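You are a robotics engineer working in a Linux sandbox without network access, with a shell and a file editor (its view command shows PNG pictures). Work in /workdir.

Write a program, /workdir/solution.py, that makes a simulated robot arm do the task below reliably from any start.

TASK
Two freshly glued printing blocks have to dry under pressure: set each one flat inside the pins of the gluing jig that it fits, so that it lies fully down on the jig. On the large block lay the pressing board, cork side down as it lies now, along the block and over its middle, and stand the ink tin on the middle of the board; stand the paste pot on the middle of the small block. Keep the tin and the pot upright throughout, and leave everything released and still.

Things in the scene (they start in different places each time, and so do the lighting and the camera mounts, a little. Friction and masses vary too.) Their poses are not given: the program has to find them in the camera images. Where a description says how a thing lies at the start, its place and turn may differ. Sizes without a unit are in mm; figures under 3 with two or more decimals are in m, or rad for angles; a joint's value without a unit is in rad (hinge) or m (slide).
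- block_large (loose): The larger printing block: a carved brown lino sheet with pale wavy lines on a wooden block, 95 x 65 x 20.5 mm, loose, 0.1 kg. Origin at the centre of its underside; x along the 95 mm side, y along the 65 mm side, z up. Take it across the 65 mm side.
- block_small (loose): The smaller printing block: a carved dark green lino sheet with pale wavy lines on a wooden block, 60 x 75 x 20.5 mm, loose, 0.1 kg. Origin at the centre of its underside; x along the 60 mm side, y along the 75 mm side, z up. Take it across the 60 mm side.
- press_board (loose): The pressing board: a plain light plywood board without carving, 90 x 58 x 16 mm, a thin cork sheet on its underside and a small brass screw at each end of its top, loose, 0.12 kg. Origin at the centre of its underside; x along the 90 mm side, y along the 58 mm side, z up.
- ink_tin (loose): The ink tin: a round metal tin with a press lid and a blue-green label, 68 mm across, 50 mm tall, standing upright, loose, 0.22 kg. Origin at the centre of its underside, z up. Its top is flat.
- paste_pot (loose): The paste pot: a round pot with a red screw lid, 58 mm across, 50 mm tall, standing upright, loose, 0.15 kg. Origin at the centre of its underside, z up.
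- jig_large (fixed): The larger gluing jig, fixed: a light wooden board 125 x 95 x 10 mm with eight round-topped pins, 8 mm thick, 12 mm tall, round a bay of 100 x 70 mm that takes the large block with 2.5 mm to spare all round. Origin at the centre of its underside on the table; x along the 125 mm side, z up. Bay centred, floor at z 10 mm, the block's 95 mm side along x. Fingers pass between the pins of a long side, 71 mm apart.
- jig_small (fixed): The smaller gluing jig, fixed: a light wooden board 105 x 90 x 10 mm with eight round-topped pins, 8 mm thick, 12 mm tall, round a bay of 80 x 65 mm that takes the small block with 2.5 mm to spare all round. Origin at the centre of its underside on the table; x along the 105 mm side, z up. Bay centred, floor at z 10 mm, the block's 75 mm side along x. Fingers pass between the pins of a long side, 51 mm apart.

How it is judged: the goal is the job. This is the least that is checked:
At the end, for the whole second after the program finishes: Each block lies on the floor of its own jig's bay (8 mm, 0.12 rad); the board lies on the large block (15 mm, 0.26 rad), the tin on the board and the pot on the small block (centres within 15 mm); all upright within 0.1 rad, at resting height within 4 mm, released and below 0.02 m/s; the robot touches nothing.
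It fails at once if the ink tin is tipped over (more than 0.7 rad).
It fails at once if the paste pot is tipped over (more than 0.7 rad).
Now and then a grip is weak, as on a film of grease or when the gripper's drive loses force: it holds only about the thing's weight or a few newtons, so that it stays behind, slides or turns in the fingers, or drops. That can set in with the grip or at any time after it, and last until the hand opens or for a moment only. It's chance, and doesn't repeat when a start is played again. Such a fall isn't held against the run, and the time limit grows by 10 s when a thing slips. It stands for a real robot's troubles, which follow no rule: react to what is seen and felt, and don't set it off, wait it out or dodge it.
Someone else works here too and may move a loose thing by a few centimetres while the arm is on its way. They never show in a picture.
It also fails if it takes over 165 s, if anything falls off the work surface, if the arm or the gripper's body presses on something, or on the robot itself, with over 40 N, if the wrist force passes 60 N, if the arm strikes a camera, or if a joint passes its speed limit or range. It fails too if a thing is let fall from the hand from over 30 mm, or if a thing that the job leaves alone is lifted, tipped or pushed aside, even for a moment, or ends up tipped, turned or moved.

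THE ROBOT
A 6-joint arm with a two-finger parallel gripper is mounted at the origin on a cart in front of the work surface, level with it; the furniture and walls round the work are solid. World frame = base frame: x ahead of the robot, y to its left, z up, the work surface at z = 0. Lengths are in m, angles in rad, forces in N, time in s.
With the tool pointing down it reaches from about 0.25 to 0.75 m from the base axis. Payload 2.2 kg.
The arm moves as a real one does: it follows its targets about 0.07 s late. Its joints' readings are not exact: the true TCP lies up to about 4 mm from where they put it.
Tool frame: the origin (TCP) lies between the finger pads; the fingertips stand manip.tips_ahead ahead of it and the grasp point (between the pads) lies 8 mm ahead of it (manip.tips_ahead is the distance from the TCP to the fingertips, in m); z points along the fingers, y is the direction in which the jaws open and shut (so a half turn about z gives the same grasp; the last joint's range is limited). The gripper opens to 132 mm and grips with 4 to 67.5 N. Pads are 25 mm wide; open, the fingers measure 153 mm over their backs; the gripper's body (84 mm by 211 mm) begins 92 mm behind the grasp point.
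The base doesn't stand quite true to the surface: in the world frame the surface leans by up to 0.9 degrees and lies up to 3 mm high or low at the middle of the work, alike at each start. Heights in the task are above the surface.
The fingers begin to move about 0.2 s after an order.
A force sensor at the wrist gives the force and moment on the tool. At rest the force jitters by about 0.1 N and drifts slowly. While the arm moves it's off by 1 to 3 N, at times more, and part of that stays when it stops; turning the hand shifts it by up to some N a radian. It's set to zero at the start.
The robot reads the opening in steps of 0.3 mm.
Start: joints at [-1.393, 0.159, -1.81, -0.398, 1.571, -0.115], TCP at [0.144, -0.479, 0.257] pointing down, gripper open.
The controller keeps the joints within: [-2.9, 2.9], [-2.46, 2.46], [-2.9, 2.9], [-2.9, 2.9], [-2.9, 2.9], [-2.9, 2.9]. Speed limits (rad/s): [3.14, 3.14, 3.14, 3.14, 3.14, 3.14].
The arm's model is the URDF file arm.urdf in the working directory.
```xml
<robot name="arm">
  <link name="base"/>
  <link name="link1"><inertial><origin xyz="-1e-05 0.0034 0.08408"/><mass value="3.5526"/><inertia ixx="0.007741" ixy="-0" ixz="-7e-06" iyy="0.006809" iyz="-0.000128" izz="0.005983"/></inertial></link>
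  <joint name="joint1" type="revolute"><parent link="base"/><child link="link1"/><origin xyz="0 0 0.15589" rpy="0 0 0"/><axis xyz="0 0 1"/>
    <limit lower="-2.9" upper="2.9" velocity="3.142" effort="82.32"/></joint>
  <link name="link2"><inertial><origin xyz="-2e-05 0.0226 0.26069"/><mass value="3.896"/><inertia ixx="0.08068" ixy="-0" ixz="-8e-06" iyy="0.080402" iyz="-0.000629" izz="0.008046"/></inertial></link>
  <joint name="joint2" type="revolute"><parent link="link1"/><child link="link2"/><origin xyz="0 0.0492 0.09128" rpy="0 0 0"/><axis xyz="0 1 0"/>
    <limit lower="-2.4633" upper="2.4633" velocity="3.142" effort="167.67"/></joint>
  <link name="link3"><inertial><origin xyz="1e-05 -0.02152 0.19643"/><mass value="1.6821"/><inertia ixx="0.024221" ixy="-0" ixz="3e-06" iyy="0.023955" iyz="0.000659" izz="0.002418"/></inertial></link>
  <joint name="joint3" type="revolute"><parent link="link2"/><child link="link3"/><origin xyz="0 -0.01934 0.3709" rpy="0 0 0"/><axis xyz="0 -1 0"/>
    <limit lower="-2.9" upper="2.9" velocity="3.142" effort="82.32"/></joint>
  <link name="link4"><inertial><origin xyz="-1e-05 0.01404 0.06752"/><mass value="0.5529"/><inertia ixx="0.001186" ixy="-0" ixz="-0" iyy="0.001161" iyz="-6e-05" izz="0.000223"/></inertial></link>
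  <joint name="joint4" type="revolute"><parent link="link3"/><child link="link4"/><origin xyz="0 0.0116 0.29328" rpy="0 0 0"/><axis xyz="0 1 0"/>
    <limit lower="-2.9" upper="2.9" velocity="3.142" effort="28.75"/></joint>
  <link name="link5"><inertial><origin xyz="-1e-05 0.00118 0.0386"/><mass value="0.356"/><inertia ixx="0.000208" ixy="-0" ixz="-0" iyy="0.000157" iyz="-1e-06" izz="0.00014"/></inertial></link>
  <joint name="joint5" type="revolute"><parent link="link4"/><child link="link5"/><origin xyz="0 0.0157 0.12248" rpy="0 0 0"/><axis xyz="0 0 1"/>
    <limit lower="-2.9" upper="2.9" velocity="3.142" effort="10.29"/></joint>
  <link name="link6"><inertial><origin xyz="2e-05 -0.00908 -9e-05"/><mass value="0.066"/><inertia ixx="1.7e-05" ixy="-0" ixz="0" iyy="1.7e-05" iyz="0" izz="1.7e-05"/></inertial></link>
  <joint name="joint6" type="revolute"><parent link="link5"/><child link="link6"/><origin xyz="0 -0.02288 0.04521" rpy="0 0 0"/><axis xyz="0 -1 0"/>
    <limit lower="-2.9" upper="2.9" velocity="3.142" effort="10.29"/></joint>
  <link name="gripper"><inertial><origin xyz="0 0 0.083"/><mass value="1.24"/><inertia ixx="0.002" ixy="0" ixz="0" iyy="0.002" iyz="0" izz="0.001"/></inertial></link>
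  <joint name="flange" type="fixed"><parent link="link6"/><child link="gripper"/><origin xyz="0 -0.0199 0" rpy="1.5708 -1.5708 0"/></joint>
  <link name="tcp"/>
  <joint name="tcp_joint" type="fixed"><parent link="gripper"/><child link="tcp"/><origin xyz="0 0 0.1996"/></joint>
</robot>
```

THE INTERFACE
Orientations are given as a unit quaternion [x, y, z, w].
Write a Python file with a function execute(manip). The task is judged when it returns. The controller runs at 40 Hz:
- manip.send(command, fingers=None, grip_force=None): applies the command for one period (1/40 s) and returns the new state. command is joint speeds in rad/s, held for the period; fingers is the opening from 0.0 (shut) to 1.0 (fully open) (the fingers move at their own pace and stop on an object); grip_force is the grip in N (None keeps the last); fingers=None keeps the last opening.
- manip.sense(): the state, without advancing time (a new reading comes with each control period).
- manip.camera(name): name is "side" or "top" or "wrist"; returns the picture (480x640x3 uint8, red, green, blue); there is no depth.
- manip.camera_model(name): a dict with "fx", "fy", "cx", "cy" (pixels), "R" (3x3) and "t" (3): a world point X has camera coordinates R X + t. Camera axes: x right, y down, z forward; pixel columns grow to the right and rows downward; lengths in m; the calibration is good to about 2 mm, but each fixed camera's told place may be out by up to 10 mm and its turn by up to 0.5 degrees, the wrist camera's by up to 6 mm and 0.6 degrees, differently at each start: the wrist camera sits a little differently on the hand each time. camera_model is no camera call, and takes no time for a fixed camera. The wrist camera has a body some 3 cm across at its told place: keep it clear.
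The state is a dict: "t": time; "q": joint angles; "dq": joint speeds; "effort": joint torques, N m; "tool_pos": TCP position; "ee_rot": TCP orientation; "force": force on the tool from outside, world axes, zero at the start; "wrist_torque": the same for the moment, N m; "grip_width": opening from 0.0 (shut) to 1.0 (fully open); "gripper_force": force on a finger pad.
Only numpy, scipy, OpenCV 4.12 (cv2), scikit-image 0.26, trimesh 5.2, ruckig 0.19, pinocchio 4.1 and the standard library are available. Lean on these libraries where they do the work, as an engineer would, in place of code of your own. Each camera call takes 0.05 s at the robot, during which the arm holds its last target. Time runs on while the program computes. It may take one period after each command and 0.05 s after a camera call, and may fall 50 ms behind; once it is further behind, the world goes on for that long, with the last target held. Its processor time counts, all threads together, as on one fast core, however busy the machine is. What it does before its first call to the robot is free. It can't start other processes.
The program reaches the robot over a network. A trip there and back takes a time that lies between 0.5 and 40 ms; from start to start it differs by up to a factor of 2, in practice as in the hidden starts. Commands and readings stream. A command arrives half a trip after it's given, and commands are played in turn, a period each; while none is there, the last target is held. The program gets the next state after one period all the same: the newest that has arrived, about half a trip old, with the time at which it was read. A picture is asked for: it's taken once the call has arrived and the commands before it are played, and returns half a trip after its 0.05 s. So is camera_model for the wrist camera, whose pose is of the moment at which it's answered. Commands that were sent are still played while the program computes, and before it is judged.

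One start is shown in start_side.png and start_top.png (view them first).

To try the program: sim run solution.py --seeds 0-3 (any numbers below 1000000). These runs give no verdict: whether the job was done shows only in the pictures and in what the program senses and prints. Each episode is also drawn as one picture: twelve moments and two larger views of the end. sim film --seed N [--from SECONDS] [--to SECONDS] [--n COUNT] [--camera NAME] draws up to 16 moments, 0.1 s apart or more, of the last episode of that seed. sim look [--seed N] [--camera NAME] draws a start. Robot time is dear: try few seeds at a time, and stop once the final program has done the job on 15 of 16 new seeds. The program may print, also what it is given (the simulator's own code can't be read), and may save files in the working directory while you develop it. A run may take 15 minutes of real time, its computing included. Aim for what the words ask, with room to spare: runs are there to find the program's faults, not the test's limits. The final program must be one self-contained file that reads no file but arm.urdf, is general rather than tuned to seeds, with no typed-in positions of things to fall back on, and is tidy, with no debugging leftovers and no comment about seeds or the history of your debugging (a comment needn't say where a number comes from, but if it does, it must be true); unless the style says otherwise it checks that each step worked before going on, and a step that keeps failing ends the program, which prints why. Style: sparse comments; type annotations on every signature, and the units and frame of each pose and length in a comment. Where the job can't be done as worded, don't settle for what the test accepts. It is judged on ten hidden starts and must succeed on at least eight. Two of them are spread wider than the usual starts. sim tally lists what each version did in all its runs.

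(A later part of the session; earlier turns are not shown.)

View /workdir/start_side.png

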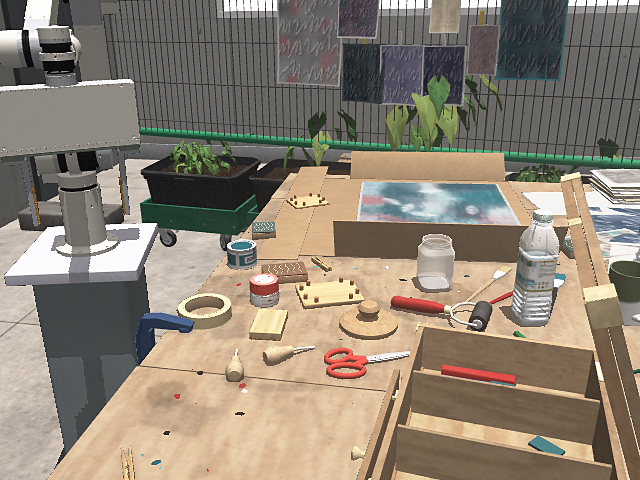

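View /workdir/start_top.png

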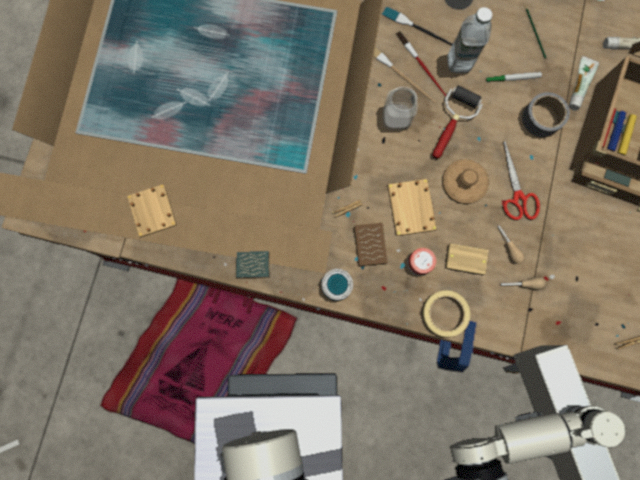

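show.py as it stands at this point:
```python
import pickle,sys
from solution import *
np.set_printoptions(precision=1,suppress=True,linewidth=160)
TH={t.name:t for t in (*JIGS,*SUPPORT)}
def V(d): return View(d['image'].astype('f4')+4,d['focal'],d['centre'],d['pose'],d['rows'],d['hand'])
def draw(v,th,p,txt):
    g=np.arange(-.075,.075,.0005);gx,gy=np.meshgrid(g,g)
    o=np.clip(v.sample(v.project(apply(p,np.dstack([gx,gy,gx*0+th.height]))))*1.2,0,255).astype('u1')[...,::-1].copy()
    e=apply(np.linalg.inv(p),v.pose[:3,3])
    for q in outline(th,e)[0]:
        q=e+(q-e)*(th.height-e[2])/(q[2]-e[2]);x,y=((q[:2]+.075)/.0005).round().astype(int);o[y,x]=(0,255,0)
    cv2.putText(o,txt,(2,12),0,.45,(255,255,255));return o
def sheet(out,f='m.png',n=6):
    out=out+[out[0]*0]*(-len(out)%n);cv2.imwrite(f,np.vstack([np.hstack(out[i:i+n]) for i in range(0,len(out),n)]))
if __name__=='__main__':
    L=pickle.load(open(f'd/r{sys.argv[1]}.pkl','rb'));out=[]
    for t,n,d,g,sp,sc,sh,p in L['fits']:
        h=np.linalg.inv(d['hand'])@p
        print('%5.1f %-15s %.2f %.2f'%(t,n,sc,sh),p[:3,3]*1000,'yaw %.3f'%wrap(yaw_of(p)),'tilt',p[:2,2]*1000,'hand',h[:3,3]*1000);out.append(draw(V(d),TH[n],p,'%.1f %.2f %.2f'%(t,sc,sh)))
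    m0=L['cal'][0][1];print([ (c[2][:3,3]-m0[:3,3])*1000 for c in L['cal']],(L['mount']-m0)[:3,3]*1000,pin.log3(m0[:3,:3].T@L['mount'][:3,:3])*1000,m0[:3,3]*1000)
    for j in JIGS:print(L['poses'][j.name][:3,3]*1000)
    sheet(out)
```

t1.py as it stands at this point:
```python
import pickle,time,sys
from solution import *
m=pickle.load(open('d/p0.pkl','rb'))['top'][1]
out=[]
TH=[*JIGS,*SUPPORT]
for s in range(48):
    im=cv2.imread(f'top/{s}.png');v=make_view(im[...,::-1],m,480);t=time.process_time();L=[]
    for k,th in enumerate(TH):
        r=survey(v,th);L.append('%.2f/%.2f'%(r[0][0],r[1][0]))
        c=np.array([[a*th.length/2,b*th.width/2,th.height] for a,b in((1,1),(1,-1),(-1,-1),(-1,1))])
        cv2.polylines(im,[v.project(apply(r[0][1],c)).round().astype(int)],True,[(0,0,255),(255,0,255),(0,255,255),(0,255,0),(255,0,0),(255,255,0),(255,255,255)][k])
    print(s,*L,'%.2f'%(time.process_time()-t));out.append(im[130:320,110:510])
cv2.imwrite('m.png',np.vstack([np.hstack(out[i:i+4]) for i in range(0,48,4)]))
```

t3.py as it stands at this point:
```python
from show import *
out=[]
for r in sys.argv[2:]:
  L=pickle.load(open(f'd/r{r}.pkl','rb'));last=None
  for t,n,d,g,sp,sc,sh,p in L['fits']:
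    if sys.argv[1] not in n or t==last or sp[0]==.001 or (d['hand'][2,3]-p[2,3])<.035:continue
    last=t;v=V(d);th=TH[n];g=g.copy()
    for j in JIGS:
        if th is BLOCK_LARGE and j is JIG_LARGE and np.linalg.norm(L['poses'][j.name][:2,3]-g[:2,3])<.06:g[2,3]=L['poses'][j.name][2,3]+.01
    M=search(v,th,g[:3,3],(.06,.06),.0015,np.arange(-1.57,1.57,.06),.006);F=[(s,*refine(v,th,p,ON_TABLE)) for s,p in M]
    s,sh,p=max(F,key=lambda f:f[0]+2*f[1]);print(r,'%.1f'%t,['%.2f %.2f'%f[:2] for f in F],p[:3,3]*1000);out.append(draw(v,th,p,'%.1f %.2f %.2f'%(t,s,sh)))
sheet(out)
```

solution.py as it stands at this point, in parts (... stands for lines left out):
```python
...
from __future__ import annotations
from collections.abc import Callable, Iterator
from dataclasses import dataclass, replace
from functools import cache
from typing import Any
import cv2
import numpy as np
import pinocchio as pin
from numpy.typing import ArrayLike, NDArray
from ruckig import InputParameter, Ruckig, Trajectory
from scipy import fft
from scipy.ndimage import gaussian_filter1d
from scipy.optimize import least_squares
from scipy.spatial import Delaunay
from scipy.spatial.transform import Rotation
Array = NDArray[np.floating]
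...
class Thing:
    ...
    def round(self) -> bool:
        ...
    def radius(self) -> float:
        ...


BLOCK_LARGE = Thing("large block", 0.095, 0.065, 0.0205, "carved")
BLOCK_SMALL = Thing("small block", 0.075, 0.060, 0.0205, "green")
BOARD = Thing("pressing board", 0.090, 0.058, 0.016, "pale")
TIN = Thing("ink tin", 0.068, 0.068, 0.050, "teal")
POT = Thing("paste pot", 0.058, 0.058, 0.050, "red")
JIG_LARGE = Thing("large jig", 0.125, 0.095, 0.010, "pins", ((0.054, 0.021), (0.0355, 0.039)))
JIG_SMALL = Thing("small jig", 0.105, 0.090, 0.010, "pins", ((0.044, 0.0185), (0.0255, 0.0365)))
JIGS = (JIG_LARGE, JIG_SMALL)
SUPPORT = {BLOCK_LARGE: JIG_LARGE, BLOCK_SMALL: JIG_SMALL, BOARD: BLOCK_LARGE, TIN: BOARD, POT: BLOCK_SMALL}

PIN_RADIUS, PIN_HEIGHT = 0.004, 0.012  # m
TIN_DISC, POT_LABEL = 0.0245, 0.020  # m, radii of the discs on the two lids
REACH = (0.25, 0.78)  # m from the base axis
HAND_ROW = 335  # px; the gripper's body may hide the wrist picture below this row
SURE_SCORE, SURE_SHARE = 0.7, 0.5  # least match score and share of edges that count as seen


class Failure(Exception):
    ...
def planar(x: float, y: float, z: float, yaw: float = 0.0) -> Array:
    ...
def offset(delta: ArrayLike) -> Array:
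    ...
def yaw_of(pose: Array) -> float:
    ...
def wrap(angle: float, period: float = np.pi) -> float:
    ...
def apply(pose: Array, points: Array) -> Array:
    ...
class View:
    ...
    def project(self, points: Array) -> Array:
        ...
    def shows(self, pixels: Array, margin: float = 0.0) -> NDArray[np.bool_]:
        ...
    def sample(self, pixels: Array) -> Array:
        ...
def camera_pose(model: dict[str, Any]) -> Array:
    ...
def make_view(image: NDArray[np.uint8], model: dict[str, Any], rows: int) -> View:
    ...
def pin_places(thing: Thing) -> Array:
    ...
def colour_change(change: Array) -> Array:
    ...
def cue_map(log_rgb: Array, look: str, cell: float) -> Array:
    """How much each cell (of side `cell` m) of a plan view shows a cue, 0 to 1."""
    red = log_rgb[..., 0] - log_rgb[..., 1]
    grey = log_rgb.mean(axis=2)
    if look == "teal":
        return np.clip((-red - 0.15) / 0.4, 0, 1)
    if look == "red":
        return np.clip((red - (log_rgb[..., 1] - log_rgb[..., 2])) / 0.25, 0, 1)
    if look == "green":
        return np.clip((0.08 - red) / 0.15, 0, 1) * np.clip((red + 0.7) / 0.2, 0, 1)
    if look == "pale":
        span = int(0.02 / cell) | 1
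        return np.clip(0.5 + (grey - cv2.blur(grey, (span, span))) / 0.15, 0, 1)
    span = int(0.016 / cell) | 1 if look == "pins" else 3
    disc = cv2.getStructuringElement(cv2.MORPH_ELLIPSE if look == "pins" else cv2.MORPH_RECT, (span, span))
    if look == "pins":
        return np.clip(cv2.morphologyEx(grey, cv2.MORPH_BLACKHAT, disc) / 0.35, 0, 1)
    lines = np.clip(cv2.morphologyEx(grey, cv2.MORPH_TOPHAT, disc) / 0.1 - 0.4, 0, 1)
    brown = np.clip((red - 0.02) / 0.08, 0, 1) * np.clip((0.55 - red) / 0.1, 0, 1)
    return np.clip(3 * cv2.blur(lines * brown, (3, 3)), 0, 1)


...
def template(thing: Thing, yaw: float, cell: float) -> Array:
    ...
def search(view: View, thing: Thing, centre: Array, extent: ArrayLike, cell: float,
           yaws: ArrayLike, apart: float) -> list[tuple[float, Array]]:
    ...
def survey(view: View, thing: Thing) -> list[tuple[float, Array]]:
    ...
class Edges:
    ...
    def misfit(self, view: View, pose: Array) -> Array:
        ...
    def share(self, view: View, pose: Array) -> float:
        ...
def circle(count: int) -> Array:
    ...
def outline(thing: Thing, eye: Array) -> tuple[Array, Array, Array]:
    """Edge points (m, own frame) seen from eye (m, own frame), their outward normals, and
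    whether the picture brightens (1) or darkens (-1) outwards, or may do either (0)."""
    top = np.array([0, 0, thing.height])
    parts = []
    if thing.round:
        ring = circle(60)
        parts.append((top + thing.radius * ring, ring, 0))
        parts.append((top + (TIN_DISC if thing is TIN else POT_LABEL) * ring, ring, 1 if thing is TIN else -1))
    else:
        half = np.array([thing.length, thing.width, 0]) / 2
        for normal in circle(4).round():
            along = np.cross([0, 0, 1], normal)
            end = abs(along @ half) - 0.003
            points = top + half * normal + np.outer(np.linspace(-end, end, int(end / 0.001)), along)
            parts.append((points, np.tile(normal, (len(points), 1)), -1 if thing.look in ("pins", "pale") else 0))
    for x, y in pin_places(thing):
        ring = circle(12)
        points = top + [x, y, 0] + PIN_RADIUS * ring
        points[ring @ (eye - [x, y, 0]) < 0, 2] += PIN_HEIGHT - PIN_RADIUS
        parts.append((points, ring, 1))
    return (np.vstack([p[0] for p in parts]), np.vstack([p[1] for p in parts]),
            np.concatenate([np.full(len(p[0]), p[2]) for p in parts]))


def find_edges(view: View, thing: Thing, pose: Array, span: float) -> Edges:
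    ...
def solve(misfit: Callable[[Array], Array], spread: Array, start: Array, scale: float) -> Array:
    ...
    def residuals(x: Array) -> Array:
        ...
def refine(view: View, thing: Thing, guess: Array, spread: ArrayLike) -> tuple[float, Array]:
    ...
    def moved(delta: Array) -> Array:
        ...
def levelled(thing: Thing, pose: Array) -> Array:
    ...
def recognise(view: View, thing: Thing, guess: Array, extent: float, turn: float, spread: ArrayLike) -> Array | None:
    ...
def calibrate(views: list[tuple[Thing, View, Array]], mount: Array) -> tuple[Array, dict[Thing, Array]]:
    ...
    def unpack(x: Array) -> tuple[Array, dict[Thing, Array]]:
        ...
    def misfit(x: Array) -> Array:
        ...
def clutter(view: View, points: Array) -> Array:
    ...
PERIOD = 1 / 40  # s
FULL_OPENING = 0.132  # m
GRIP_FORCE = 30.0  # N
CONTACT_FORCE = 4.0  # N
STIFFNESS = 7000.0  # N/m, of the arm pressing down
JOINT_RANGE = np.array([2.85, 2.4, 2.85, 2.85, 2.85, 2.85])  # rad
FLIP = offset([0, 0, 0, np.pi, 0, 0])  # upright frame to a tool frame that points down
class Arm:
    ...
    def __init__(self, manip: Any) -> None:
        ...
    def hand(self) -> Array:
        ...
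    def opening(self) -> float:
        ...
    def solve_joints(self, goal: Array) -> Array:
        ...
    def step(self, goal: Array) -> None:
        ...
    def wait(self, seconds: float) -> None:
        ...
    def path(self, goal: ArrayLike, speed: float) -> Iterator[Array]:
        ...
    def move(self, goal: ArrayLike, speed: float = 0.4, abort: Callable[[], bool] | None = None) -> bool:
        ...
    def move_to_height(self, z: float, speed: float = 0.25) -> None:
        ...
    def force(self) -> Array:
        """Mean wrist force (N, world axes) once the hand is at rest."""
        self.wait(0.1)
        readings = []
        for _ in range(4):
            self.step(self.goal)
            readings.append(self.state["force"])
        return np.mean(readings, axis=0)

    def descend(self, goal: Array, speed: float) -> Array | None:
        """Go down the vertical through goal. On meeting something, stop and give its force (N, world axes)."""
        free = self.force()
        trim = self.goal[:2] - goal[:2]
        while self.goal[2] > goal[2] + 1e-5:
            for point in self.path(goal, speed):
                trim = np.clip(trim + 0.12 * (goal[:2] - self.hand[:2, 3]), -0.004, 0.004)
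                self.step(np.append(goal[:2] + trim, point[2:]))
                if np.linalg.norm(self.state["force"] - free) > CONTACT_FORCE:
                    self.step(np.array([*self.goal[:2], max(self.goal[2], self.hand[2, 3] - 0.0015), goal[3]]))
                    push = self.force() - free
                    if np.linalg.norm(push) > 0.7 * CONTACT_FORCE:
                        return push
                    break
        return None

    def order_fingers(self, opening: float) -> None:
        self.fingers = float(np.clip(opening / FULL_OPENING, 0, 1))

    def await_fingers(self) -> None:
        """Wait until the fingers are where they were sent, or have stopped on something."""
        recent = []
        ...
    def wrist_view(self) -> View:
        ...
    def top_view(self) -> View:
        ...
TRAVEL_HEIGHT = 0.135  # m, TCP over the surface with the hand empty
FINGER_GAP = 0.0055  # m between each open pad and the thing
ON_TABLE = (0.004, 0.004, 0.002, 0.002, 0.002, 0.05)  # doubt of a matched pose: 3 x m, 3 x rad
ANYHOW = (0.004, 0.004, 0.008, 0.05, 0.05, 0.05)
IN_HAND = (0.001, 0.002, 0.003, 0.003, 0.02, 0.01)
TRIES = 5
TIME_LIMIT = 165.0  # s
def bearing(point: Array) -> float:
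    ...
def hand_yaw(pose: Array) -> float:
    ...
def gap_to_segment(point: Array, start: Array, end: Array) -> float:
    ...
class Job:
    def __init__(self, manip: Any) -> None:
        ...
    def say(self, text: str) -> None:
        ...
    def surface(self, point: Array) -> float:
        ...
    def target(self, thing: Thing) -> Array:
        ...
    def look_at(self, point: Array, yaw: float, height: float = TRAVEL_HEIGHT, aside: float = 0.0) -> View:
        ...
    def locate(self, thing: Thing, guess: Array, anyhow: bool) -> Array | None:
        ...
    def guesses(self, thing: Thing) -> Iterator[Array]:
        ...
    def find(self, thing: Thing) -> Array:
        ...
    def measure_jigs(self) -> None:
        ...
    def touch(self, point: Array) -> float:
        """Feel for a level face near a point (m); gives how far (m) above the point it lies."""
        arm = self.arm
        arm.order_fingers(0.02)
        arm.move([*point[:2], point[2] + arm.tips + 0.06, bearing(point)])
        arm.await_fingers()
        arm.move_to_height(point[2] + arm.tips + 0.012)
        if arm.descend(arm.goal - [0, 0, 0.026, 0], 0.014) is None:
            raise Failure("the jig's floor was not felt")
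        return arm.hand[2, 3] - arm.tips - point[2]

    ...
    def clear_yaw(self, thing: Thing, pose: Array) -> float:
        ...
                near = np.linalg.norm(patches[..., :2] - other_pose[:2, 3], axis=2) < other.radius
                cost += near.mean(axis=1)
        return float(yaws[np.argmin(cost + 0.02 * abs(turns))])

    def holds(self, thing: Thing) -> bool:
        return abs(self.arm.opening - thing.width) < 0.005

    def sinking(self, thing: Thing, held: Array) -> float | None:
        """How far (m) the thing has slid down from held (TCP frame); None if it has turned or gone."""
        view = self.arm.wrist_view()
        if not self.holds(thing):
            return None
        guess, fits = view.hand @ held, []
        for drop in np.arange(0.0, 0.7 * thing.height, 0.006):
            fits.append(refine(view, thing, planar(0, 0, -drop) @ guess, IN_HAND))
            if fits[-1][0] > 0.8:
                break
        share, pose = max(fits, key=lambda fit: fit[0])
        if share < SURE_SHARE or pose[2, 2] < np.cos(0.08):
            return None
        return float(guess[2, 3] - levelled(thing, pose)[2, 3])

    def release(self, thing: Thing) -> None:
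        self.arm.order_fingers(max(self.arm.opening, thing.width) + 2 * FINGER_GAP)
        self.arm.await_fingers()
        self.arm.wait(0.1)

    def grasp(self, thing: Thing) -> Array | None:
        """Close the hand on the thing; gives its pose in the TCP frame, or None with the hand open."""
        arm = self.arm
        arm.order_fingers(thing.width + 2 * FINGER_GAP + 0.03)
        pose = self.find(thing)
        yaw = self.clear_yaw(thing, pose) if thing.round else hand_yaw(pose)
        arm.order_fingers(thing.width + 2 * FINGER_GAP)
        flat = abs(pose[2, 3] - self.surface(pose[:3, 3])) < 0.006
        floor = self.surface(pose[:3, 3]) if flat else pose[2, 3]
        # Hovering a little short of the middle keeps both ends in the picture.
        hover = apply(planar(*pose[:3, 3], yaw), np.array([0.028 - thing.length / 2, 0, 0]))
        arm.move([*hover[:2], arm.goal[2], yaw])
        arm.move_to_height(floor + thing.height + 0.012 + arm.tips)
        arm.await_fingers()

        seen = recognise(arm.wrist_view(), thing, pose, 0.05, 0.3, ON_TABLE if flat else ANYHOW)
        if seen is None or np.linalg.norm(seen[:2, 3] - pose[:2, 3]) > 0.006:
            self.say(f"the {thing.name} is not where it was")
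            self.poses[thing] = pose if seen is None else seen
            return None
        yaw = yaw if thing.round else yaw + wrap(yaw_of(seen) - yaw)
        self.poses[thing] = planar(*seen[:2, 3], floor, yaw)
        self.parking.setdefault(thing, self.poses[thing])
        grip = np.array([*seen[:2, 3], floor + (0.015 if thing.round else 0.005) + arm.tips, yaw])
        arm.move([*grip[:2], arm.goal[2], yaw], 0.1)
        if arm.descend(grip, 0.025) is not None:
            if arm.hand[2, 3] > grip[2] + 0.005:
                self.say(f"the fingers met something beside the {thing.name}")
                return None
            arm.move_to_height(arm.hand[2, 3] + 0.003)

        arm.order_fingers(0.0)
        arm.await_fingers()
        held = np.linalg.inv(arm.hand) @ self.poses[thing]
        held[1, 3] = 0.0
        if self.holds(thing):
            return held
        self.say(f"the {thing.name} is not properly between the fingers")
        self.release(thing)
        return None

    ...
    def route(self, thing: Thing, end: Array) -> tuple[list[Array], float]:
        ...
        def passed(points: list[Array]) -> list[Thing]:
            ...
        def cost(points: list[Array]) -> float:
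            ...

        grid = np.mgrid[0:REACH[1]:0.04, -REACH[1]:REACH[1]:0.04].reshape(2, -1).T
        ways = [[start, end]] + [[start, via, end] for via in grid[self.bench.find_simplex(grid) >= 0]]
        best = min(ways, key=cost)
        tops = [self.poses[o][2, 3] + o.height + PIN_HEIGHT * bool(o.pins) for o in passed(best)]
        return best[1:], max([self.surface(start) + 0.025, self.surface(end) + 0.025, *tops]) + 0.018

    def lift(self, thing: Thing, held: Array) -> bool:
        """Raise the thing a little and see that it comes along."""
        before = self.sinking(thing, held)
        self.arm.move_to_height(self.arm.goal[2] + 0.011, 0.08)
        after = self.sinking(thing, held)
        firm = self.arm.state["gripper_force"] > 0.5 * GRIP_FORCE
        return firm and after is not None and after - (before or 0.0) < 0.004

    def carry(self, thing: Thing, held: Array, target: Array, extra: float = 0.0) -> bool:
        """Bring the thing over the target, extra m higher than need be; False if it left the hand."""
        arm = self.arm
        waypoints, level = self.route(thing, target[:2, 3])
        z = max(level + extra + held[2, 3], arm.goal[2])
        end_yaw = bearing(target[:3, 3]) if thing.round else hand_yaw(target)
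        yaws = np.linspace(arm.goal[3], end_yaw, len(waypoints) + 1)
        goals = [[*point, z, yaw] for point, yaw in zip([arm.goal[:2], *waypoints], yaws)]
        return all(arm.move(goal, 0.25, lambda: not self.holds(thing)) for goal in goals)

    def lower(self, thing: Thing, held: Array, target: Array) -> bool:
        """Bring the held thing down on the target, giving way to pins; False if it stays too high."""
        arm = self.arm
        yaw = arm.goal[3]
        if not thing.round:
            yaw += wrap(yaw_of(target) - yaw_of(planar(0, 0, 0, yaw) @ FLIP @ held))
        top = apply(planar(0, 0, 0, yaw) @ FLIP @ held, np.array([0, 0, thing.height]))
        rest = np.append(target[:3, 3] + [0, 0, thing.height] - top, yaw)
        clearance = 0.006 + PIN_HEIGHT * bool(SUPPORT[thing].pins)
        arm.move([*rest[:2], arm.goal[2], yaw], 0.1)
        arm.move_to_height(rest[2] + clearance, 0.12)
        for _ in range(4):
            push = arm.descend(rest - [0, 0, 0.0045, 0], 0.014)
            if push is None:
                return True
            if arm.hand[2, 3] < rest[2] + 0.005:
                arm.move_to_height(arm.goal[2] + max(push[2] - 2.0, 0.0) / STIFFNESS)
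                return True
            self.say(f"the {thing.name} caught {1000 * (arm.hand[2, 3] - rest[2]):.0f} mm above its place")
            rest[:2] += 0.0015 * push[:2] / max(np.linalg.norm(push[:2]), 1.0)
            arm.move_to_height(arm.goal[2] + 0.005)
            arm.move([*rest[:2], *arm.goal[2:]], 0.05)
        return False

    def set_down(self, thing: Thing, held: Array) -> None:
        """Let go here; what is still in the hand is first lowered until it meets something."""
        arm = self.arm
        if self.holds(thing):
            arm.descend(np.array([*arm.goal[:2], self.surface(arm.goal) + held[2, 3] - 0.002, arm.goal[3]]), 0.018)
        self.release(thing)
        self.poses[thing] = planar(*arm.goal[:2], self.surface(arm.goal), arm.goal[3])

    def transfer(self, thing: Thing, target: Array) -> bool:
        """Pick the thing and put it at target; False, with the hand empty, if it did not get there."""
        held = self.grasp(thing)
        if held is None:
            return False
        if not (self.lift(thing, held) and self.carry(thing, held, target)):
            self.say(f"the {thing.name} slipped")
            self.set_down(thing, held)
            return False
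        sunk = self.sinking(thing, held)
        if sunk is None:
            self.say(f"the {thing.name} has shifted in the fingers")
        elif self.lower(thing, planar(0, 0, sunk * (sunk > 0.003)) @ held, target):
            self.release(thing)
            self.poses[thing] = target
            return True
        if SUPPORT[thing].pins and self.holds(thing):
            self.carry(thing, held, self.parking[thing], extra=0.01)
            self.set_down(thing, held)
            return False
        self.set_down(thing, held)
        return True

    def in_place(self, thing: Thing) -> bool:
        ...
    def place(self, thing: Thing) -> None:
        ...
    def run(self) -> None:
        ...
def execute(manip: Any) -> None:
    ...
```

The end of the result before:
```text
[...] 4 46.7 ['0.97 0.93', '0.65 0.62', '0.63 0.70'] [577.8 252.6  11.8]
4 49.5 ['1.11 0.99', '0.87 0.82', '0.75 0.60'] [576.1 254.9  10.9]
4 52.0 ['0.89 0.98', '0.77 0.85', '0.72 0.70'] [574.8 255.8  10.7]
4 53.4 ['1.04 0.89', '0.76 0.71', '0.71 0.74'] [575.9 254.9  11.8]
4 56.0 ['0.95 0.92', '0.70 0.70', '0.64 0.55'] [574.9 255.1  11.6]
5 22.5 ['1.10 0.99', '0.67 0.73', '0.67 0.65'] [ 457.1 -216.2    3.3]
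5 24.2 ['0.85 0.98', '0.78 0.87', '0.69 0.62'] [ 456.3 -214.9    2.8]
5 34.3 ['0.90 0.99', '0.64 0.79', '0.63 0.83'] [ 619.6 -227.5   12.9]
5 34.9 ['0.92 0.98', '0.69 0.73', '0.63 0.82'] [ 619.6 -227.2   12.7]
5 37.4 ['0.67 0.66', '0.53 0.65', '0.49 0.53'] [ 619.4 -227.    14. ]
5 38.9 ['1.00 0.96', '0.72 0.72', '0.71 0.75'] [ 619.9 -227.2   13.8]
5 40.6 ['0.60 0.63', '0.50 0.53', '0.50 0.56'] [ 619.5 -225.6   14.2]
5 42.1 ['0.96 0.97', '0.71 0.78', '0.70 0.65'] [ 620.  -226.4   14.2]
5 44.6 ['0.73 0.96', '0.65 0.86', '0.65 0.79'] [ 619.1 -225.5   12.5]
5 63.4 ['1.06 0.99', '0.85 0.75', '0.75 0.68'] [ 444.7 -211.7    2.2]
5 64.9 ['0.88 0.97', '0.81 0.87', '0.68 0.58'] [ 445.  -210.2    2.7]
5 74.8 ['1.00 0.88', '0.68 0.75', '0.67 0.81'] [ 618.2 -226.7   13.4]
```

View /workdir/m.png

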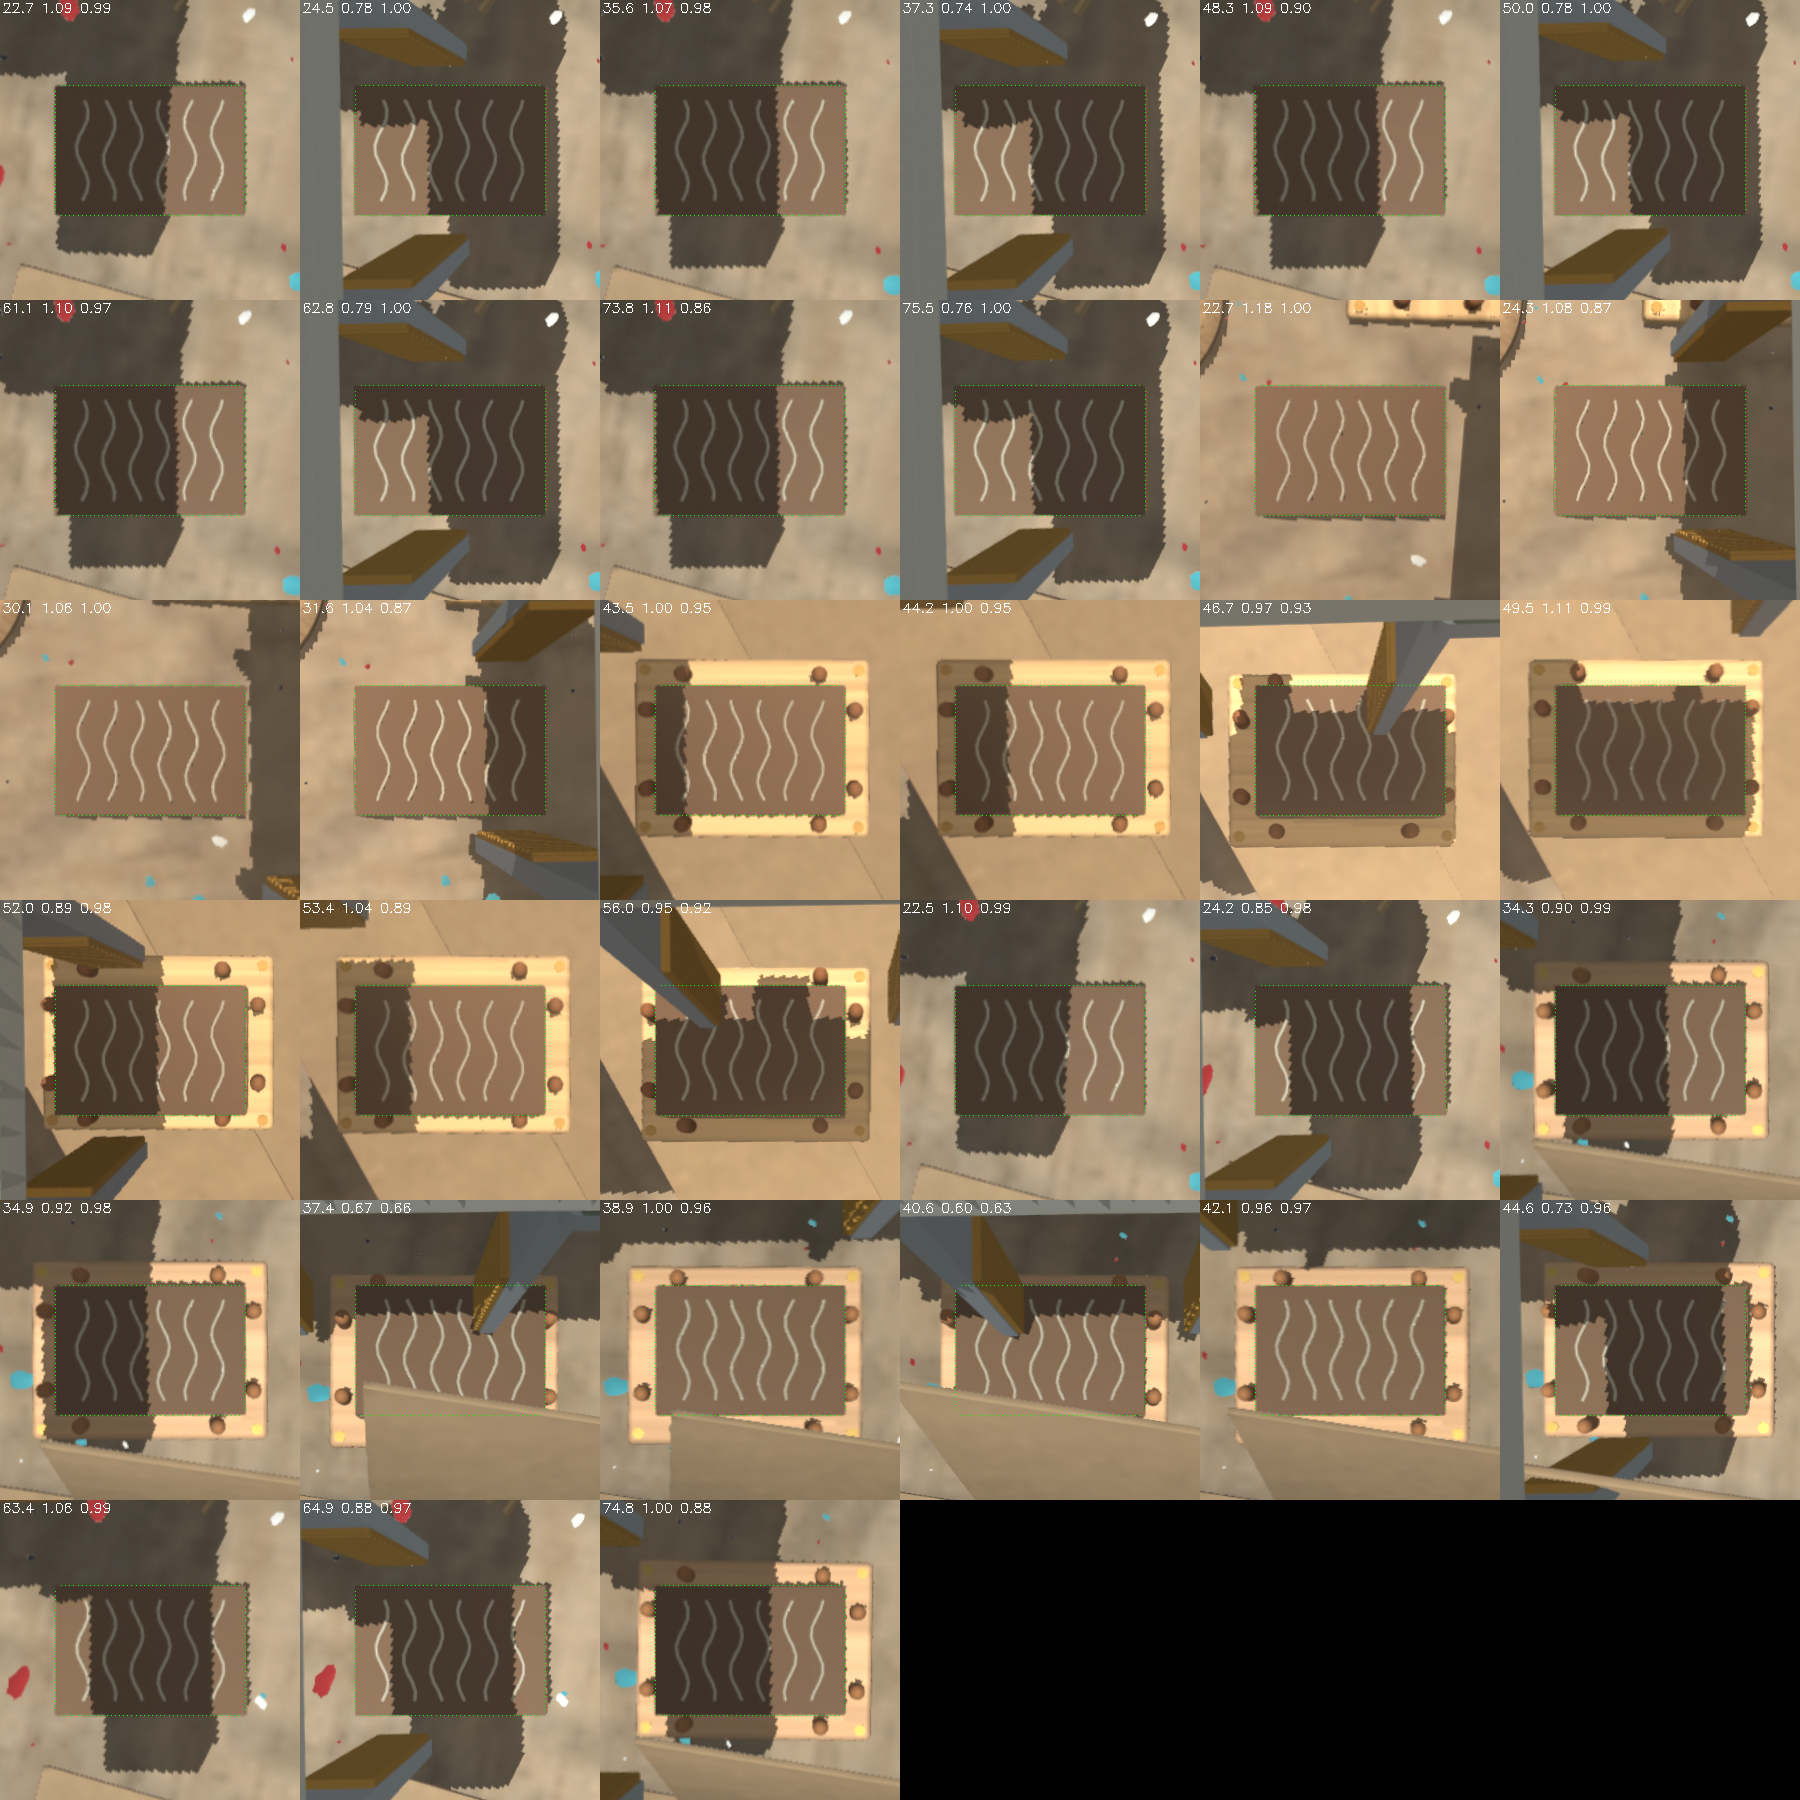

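```bash
cd /workdir; cat > t4.py <<'E'
from show import *
np.set_printoptions(precision=2,suppress=True,linewidth=160)
for r in sys.argv[1:]:
    L=pickle.load(open(f'd/r{r}.pkl','rb'));views,m0,m1=L['cal'][-1]
    views=[(TH[n],V(d),p) for n,d,p in views];G={j:p for j,_,p in views};E=[find_edges(v,j,p,2.5) for j,v,p in views]
    def pts(j,P,z):
        P=P.copy();pp=pin_places(j);d=np.linalg.norm(P[:,None,:2]-pp,axis=2);k=d.argmin(1);ip=abs(d.min(1)-.004)<1e-6
        end=np.isclose(abs(P[:,0]),j.length/2)&~ip;side=np.isclose(abs(P[:,1]),j.width/2)&~ip
        P[end,0]+=np.sign(P[end,0])*z[0];P[side,1]+=np.sign(P[side,1])*z[1]
        P[ip,:2]+=(P[ip,:2]-pp[k[ip]])/.004*z[2]
        a=ip&(k<4);b=ip&(k>=4);P[a,:2]+=np.sign(pp[k[a]])*z[3:5];P[b,:2]+=np.sign(pp[k[b]])*z[5:7]
        return P
    def mis(x):
        cam=m0@offset(x[:6]);o=[]
        for e,(j,v,_) in zip(E,views):
            i=JIGS.index(j);o.append(replace(e,points=pts(j,e.points,x[18+7*i:25+7*i])).misfit(replace(v,pose=v.hand@cam),G[j]@offset(x[6+6*i:12+6*i])))
        return np.concatenate(o)
    sp=np.array([.004]*3+[.008]*3+[.02,.02,.02,.008,.008,.1]*2+[.002]*14);x=solve(mis,sp,sp*0,1.);x=solve(mis,sp,x,.5)
    print(r,'cam',x[:6]*1e3,'rms',np.median(abs(mis(x))))
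    for i,j in enumerate(JIGS):print('  ',j.name,G[j][:3,3]*1e3,'d',x[6+6*i:11+6*i]*1e3,'shape',x[18+7*i:25+7*i]*1e3,'final',L['poses'][j.name][2,3]*1e3)
E
python t4.py 3 4 5
```

```text
3 cam [ 0.79 -1.46  0.27 -6.99 -4.6   9.04] rms 0.3044475949837747
   large jig [ 618.19 -225.8    -4.1 ] d [-0.06  0.04  4.   -0.02  1.33] shape [-1.01 -0.79 -0.05  0.05 -0.49  0.05 -0.  ] final 2.7672403240031582
   small jig [592.89 274.31  -9.21] d [-0.07 -0.07  5.21 -0.28 -3.57] shape [-0.99 -0.94 -0.1   0.32 -0.34  0.17  0.22] final -2.328456632788417
4 cam [ 1.19 -0.59  1.37 -3.03 -6.03  8.99] rms 0.26029989530433795
   large jig [575.47 252.1   -9.96] d [-0.11 -0.02  2.82 -6.3  -7.61] shape [-0.77 -0.8  -0.1   0.42 -0.31  0.31  0.37] final -2.2583461946110717
   small jig [ 648.5  -308.85   -5.63] d [-0.08 -0.03  2.98 -3.01 -0.17] shape [-0.84 -0.76 -0.08  0.16 -0.42  0.13  0.18] final 2.0081954384608744
5 cam [ 0.79 -1.59  0.25 -7.54 -4.67  9.56] rms 0.29608048422128425
   large jig [ 618.21 -225.82   -4.08] d [-0.06  0.06  4.07 -1.34  1.83] shape [-1.02 -0.81 -0.05  0.03 -0.49  0.01 -0.  ] final 2.720664365498143
   small jig [592.9  274.35  -9.23] d [-0.1  -0.06  5.3  -0.75 -3.77] shape [-0.96 -0.94 -0.1   0.32 -0.35  0.16  0.22] final -2.3359446249858387
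```

```bash
cd /workdir; cat > ed.py <<'E'
s=open('solution.py').read()
def rep(a,b):
    global s
    assert s.count(a)==1,(s.count(a),a)
    s=s.replace(a,b)
def between(a,b,new):
    global s
    i=s.index(a);j=s.index(b,i);s=s[:i]+new+s[j:]
def save(): open('solution.py','w').write(s);open('dev.py','w').write(s+open('hook.txt').read())
E
python - <<'E'
exec(open('ed.py').read())
rep("((0.054, 0.021), (0.0355, 0.039))","((0.054, 0.0206), (0.0356, 0.039))")
rep("((0.044, 0.0185), (0.0255, 0.0365))","((0.044, 0.0181), (0.0256, 0.0365))")
rep("TIN_DISC, POT_LABEL =","BEVEL = 0.00085  # m by which the outline of the pale wooden parts looks set back\nTIN_DISC, POT_LABEL =")
rep("        half = np.array([thing.length, thing.width, 0]) / 2\n","        pale = thing.look in (\"pins\", \"pale\")\n        half = np.array([thing.length, thing.width, 0]) / 2 - BEVEL * pale * np.array([1, 1, 0])\n")
rep('-1 if thing.look in ("pins", "pale") else 0','-1 if pale else 0')
rep("    brown = np.clip((red - 0.02) / 0.08, 0, 1) *","    red = cv2.blur(red, (5, 5))\n    brown = np.clip((red - 0.04) / 0.08, 0, 1) *")
between("    def descend(","    def order_fingers",'''    def line_up(self, place: Array) -> None:
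        """Make up for the joints' friction so that the hand rests over place (x, y; m)."""
        self.wait(0.25)
        error = np.clip(place - self.hand[:2, 3], -0.002, 0.002)
        self.move(self.goal + [*error, 0, 0], 0.05)

    def descend(self, z: float, speed: float) -> Array | None:
        """Go down to z (m). On meeting something, stop and give its force (N, world axes)."""
        free = self.force()
        while self.goal[2] > z + 1e-5:
            for point in self.path([*self.goal[:2], z, self.goal[3]], speed):
                self.step(point)
                if np.linalg.norm(self.state["force"] - free) > CONTACT_FORCE:
                    self.step(np.array([*point[:2], max(point[2], self.hand[2, 3] - 0.002), point[3]]))
                    push = self.force() - free
                    if np.linalg.norm(push) > 0.6 * CONTACT_FORCE:
                        return push
                    break
        return None

''')
rep("arm.descend(arm.goal - [0, 0, 0.026, 0], 0.014)","arm.descend(arm.goal[2] - 0.026, 0.014)")
rep("arm.descend(grip, 0.025)","arm.descend(grip[2], 0.025)")
rep("arm.descend(rest - [0, 0, 0.0045, 0], 0.014)","arm.descend(rest[2] - 0.005, 0.014)")
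rep("arm.descend(np.array([*arm.goal[:2], self.surface(arm.goal) + held[2, 3] - 0.002, arm.goal[3]]), 0.018)","arm.descend(self.surface(arm.goal) + held[2, 3] - 0.002, 0.018)")
rep("        for _ in range(4):\n            push","        arm.line_up(rest[:2])\n        for _ in range(4):\n            push")
rep('''            rest[:2] += 0.0015 * push[:2] / max(np.linalg.norm(push[:2]), 1.0)
''','')
rep("arm.move([*rest[:2], *arm.goal[2:]], 0.05)","arm.move(arm.goal + [*(0.002 * push[:2] / max(np.linalg.norm(push[:2]), 1.0)), 0, 0], 0.05)")
between("    def sinking(","    def release(",'''    def in_hand(self, thing: Thing, held: Array) -> Array | None:
        """Update held (TCP frame) for sinking and skew; None if the thing has tipped or gone."""
        view = self.arm.wrist_view()
        if not self.holds(thing):
            return None
        guess, fits = view.hand @ held, []
        for drop in np.arange(0.0, 0.7 * thing.height, 0.006):
            fits.append(refine(view, thing, planar(0, 0, -drop) @ guess, IN_HAND))
            if fits[-1][0] > 0.8:
                break
        share, pose = max(fits, key=lambda fit: fit[0])
        if share < SURE_SHARE or pose[2, 2] < np.cos(0.08):
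            return None
        return np.linalg.inv(view.hand) @ planar(*guess[:2, 3], levelled(thing, pose)[2, 3], yaw_of(pose))

''')
between("    def lift(","    def carry(",'''    def lift(self, thing: Thing, held: Array) -> bool:
        """Raise the thing a little and see that it comes along."""
        arm = self.arm

        def weak() -> bool:
            return arm.state["gripper_force"] < 0.4 * GRIP_FORCE

        before = self.in_hand(thing, held)
        if weak() or not arm.move(arm.goal + [0, 0, 0.008, 0], 0.06, weak):
            return False
        after = self.in_hand(thing, held)
        return after is not None and not weak() and after[2, 3] - (held if before is None else before)[2, 3] < 0.004

''')
rep('''        sunk = self.sinking(thing, held)
        if sunk is None:''','''        now = self.in_hand(thing, held)
        if now is None:''')
rep("planar(0, 0, sunk * (sunk > 0.003)) @ held, target","now, target")
rep('''- 0.002, 0.018)
        self.release''','''- 0.002, 0.018)
        else:
            arm.move_to_height(arm.goal[2] + 0.02)  # opening would drag a thing that the tips rest on
        self.release''')
save()
E
python t1.py | awk '{print $1,$4}' | tr '\n' ';'; python t3.py block 5; sim run dev.py --seeds 0-1
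```

```text
0 1.39/0.73;1 1.39/0.73;2 1.30/0.70;3 1.43/0.76;4 1.33/0.73;5 1.31/0.71;6 1.29/0.64;7 1.46/0.68;8 1.41/0.70;9 1.39/0.66;10 1.42/0.74;11 1.40/0.68;12 1.43/0.71;13 1.30/0.70;14 1.40/0.74;15 1.25/0.68;16 1.35/0.70;17 1.34/0.65;18 1.34/0.72;19 1.46/0.72;20 1.11/0.70;21 1.28/0.65;22 1.43/0.71;23 1.37/0.67;24 1.34/0.74;25 1.16/0.67;26 1.41/0.72;27 1.42/0.71;28 1.41/0.71;29 1.47/0.71;30 1.26/0.62;31 1.27/0.62;32 1.17/0.69;33 1.31/0.69;34 1.36/0.68;35 1.41/0.69;36 1.40/0.65;37 1.38/0.66;38 1.32/0.72;39 1.43/0.76;40 1.37/0.69;41 1.34/0.67;42 1.26/0.66;43 1.45/0.70;44 1.34/0.71;45 1.38/0.67;46 1.34/0.66;47 1.41/0.74;5 22.5 ['1.15 0.99', '0.71 0.65', '0.71 0.66'] [ 457.1 -216.2    3.3]
5 24.2 ['0.92 0.98', '0.84 0.85', '0.75 0.62'] [ 456.3 -214.9    2.8]
5 34.3 ['0.97 0.99', '0.67 0.83', '0.67 0.79'] [ 619.6 -227.5   12.9]
5 34.9 ['0.98 0.98', '0.74 0.73', '0.67 0.82'] [ 619.6 -227.2   12.7]
5 37.4 ['0.74 0.66', '0.59 0.65', '0.51 0.53'] [ 619.4 -227.    14. ]
5 38.9 ['1.04 0.96', '0.75 0.72', '0.74 0.75'] [ 619.9 -227.2   13.8]
5 40.6 ['0.67 0.63', '0.56 0.56', '0.54 0.53'] [ 619.5 -225.6   14.2]
5 42.1 ['1.01 0.97', '0.74 0.78', '0.73 0.65'] [ 620.  -226.4   14.2]
5 44.6 ['0.80 0.96', '0.69 0.79', '0.69 0.86'] [ 619.1 -225.5   12.5]
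5 63.4 ['1.12 0.99', '0.89 0.75', '0.79 0.68'] [ 444.7 -211.7    2.2]
5 64.9 ['0.96 0.97', '0.86 0.87', '0.74 0.58'] [ 445.  -210.2    2.7]
5 74.8 ['1.06 0.88', '0.73 0.75', '0.71 0.81'] [ 618.2 -226.7   13.4]
seed 0: ran (95.65 s, 1.78 s of it while the program computed)
  peaks (forces smoothed over 0.04 s; joint_speed as a share of its limit): {'wrist_N': 21.75, 'joint_speed': 0.56}
  printed:
      20.3 s  jigs measured
      35.2 s  large block: 2.0 mm off centre, -3.1 mm in height, turned +0.003 rad
      50.4 s  small block: 1.4 mm off centre, -2.6 mm in height, turned +0.001 rad
      64.2 s  pressing board: 1.4 mm off centre, +5.0 mm in height, turned -0.003 rad
      77.9 s  ink tin: 0.7 mm off centre, -1.5 mm in height, turned +0.000 rad
      92.2 s  paste pot: 2.0 mm off centre, -3.0 mm in height, turned +0.000 rad
      94.1 s  ink tin: 0.8 mm off centre, -1.3 mm in height, turned +0.000 rad
      94.1 s  done
    d/r6.pkl
seed 1: ran (96.85 s, 2.2 s of it while the program computed)
  peaks (forces smoothed over 0.04 s; joint_speed as a share of its limit): {'wrist_N': 23.86, 'joint_speed': 0.57}
  printed:
      20.5 s  jigs measured
      37.6 s  large block: 0.7 mm off centre, -0.1 mm in height, turned -0.002 rad
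      52.4 s  small block: 1.6 mm off centre, -3.6 mm in height, turned -0.001 rad
      66.5 s  pressing board: 2.2 mm off centre, +3.5 mm in height, turned +0.001 rad
      79.9 s  ink tin: 1.1 mm off centre, +0.3 mm in height, turned +0.000 rad
      93.4 s  paste pot: 2.1 mm off centre, -5.0 mm in height, turned +0.000 rad
      95.5 s  ink tin: 1.0 mm off centre, +0.4 mm in height, turned +0.000 rad
      95.5 s  done
    d/r7.pkl
seed 0 drawn, picture: /workdir/pics/film_8_0.png
seed 1 drawn, picture: /workdir/pics/film_8_1.png
2 run
```

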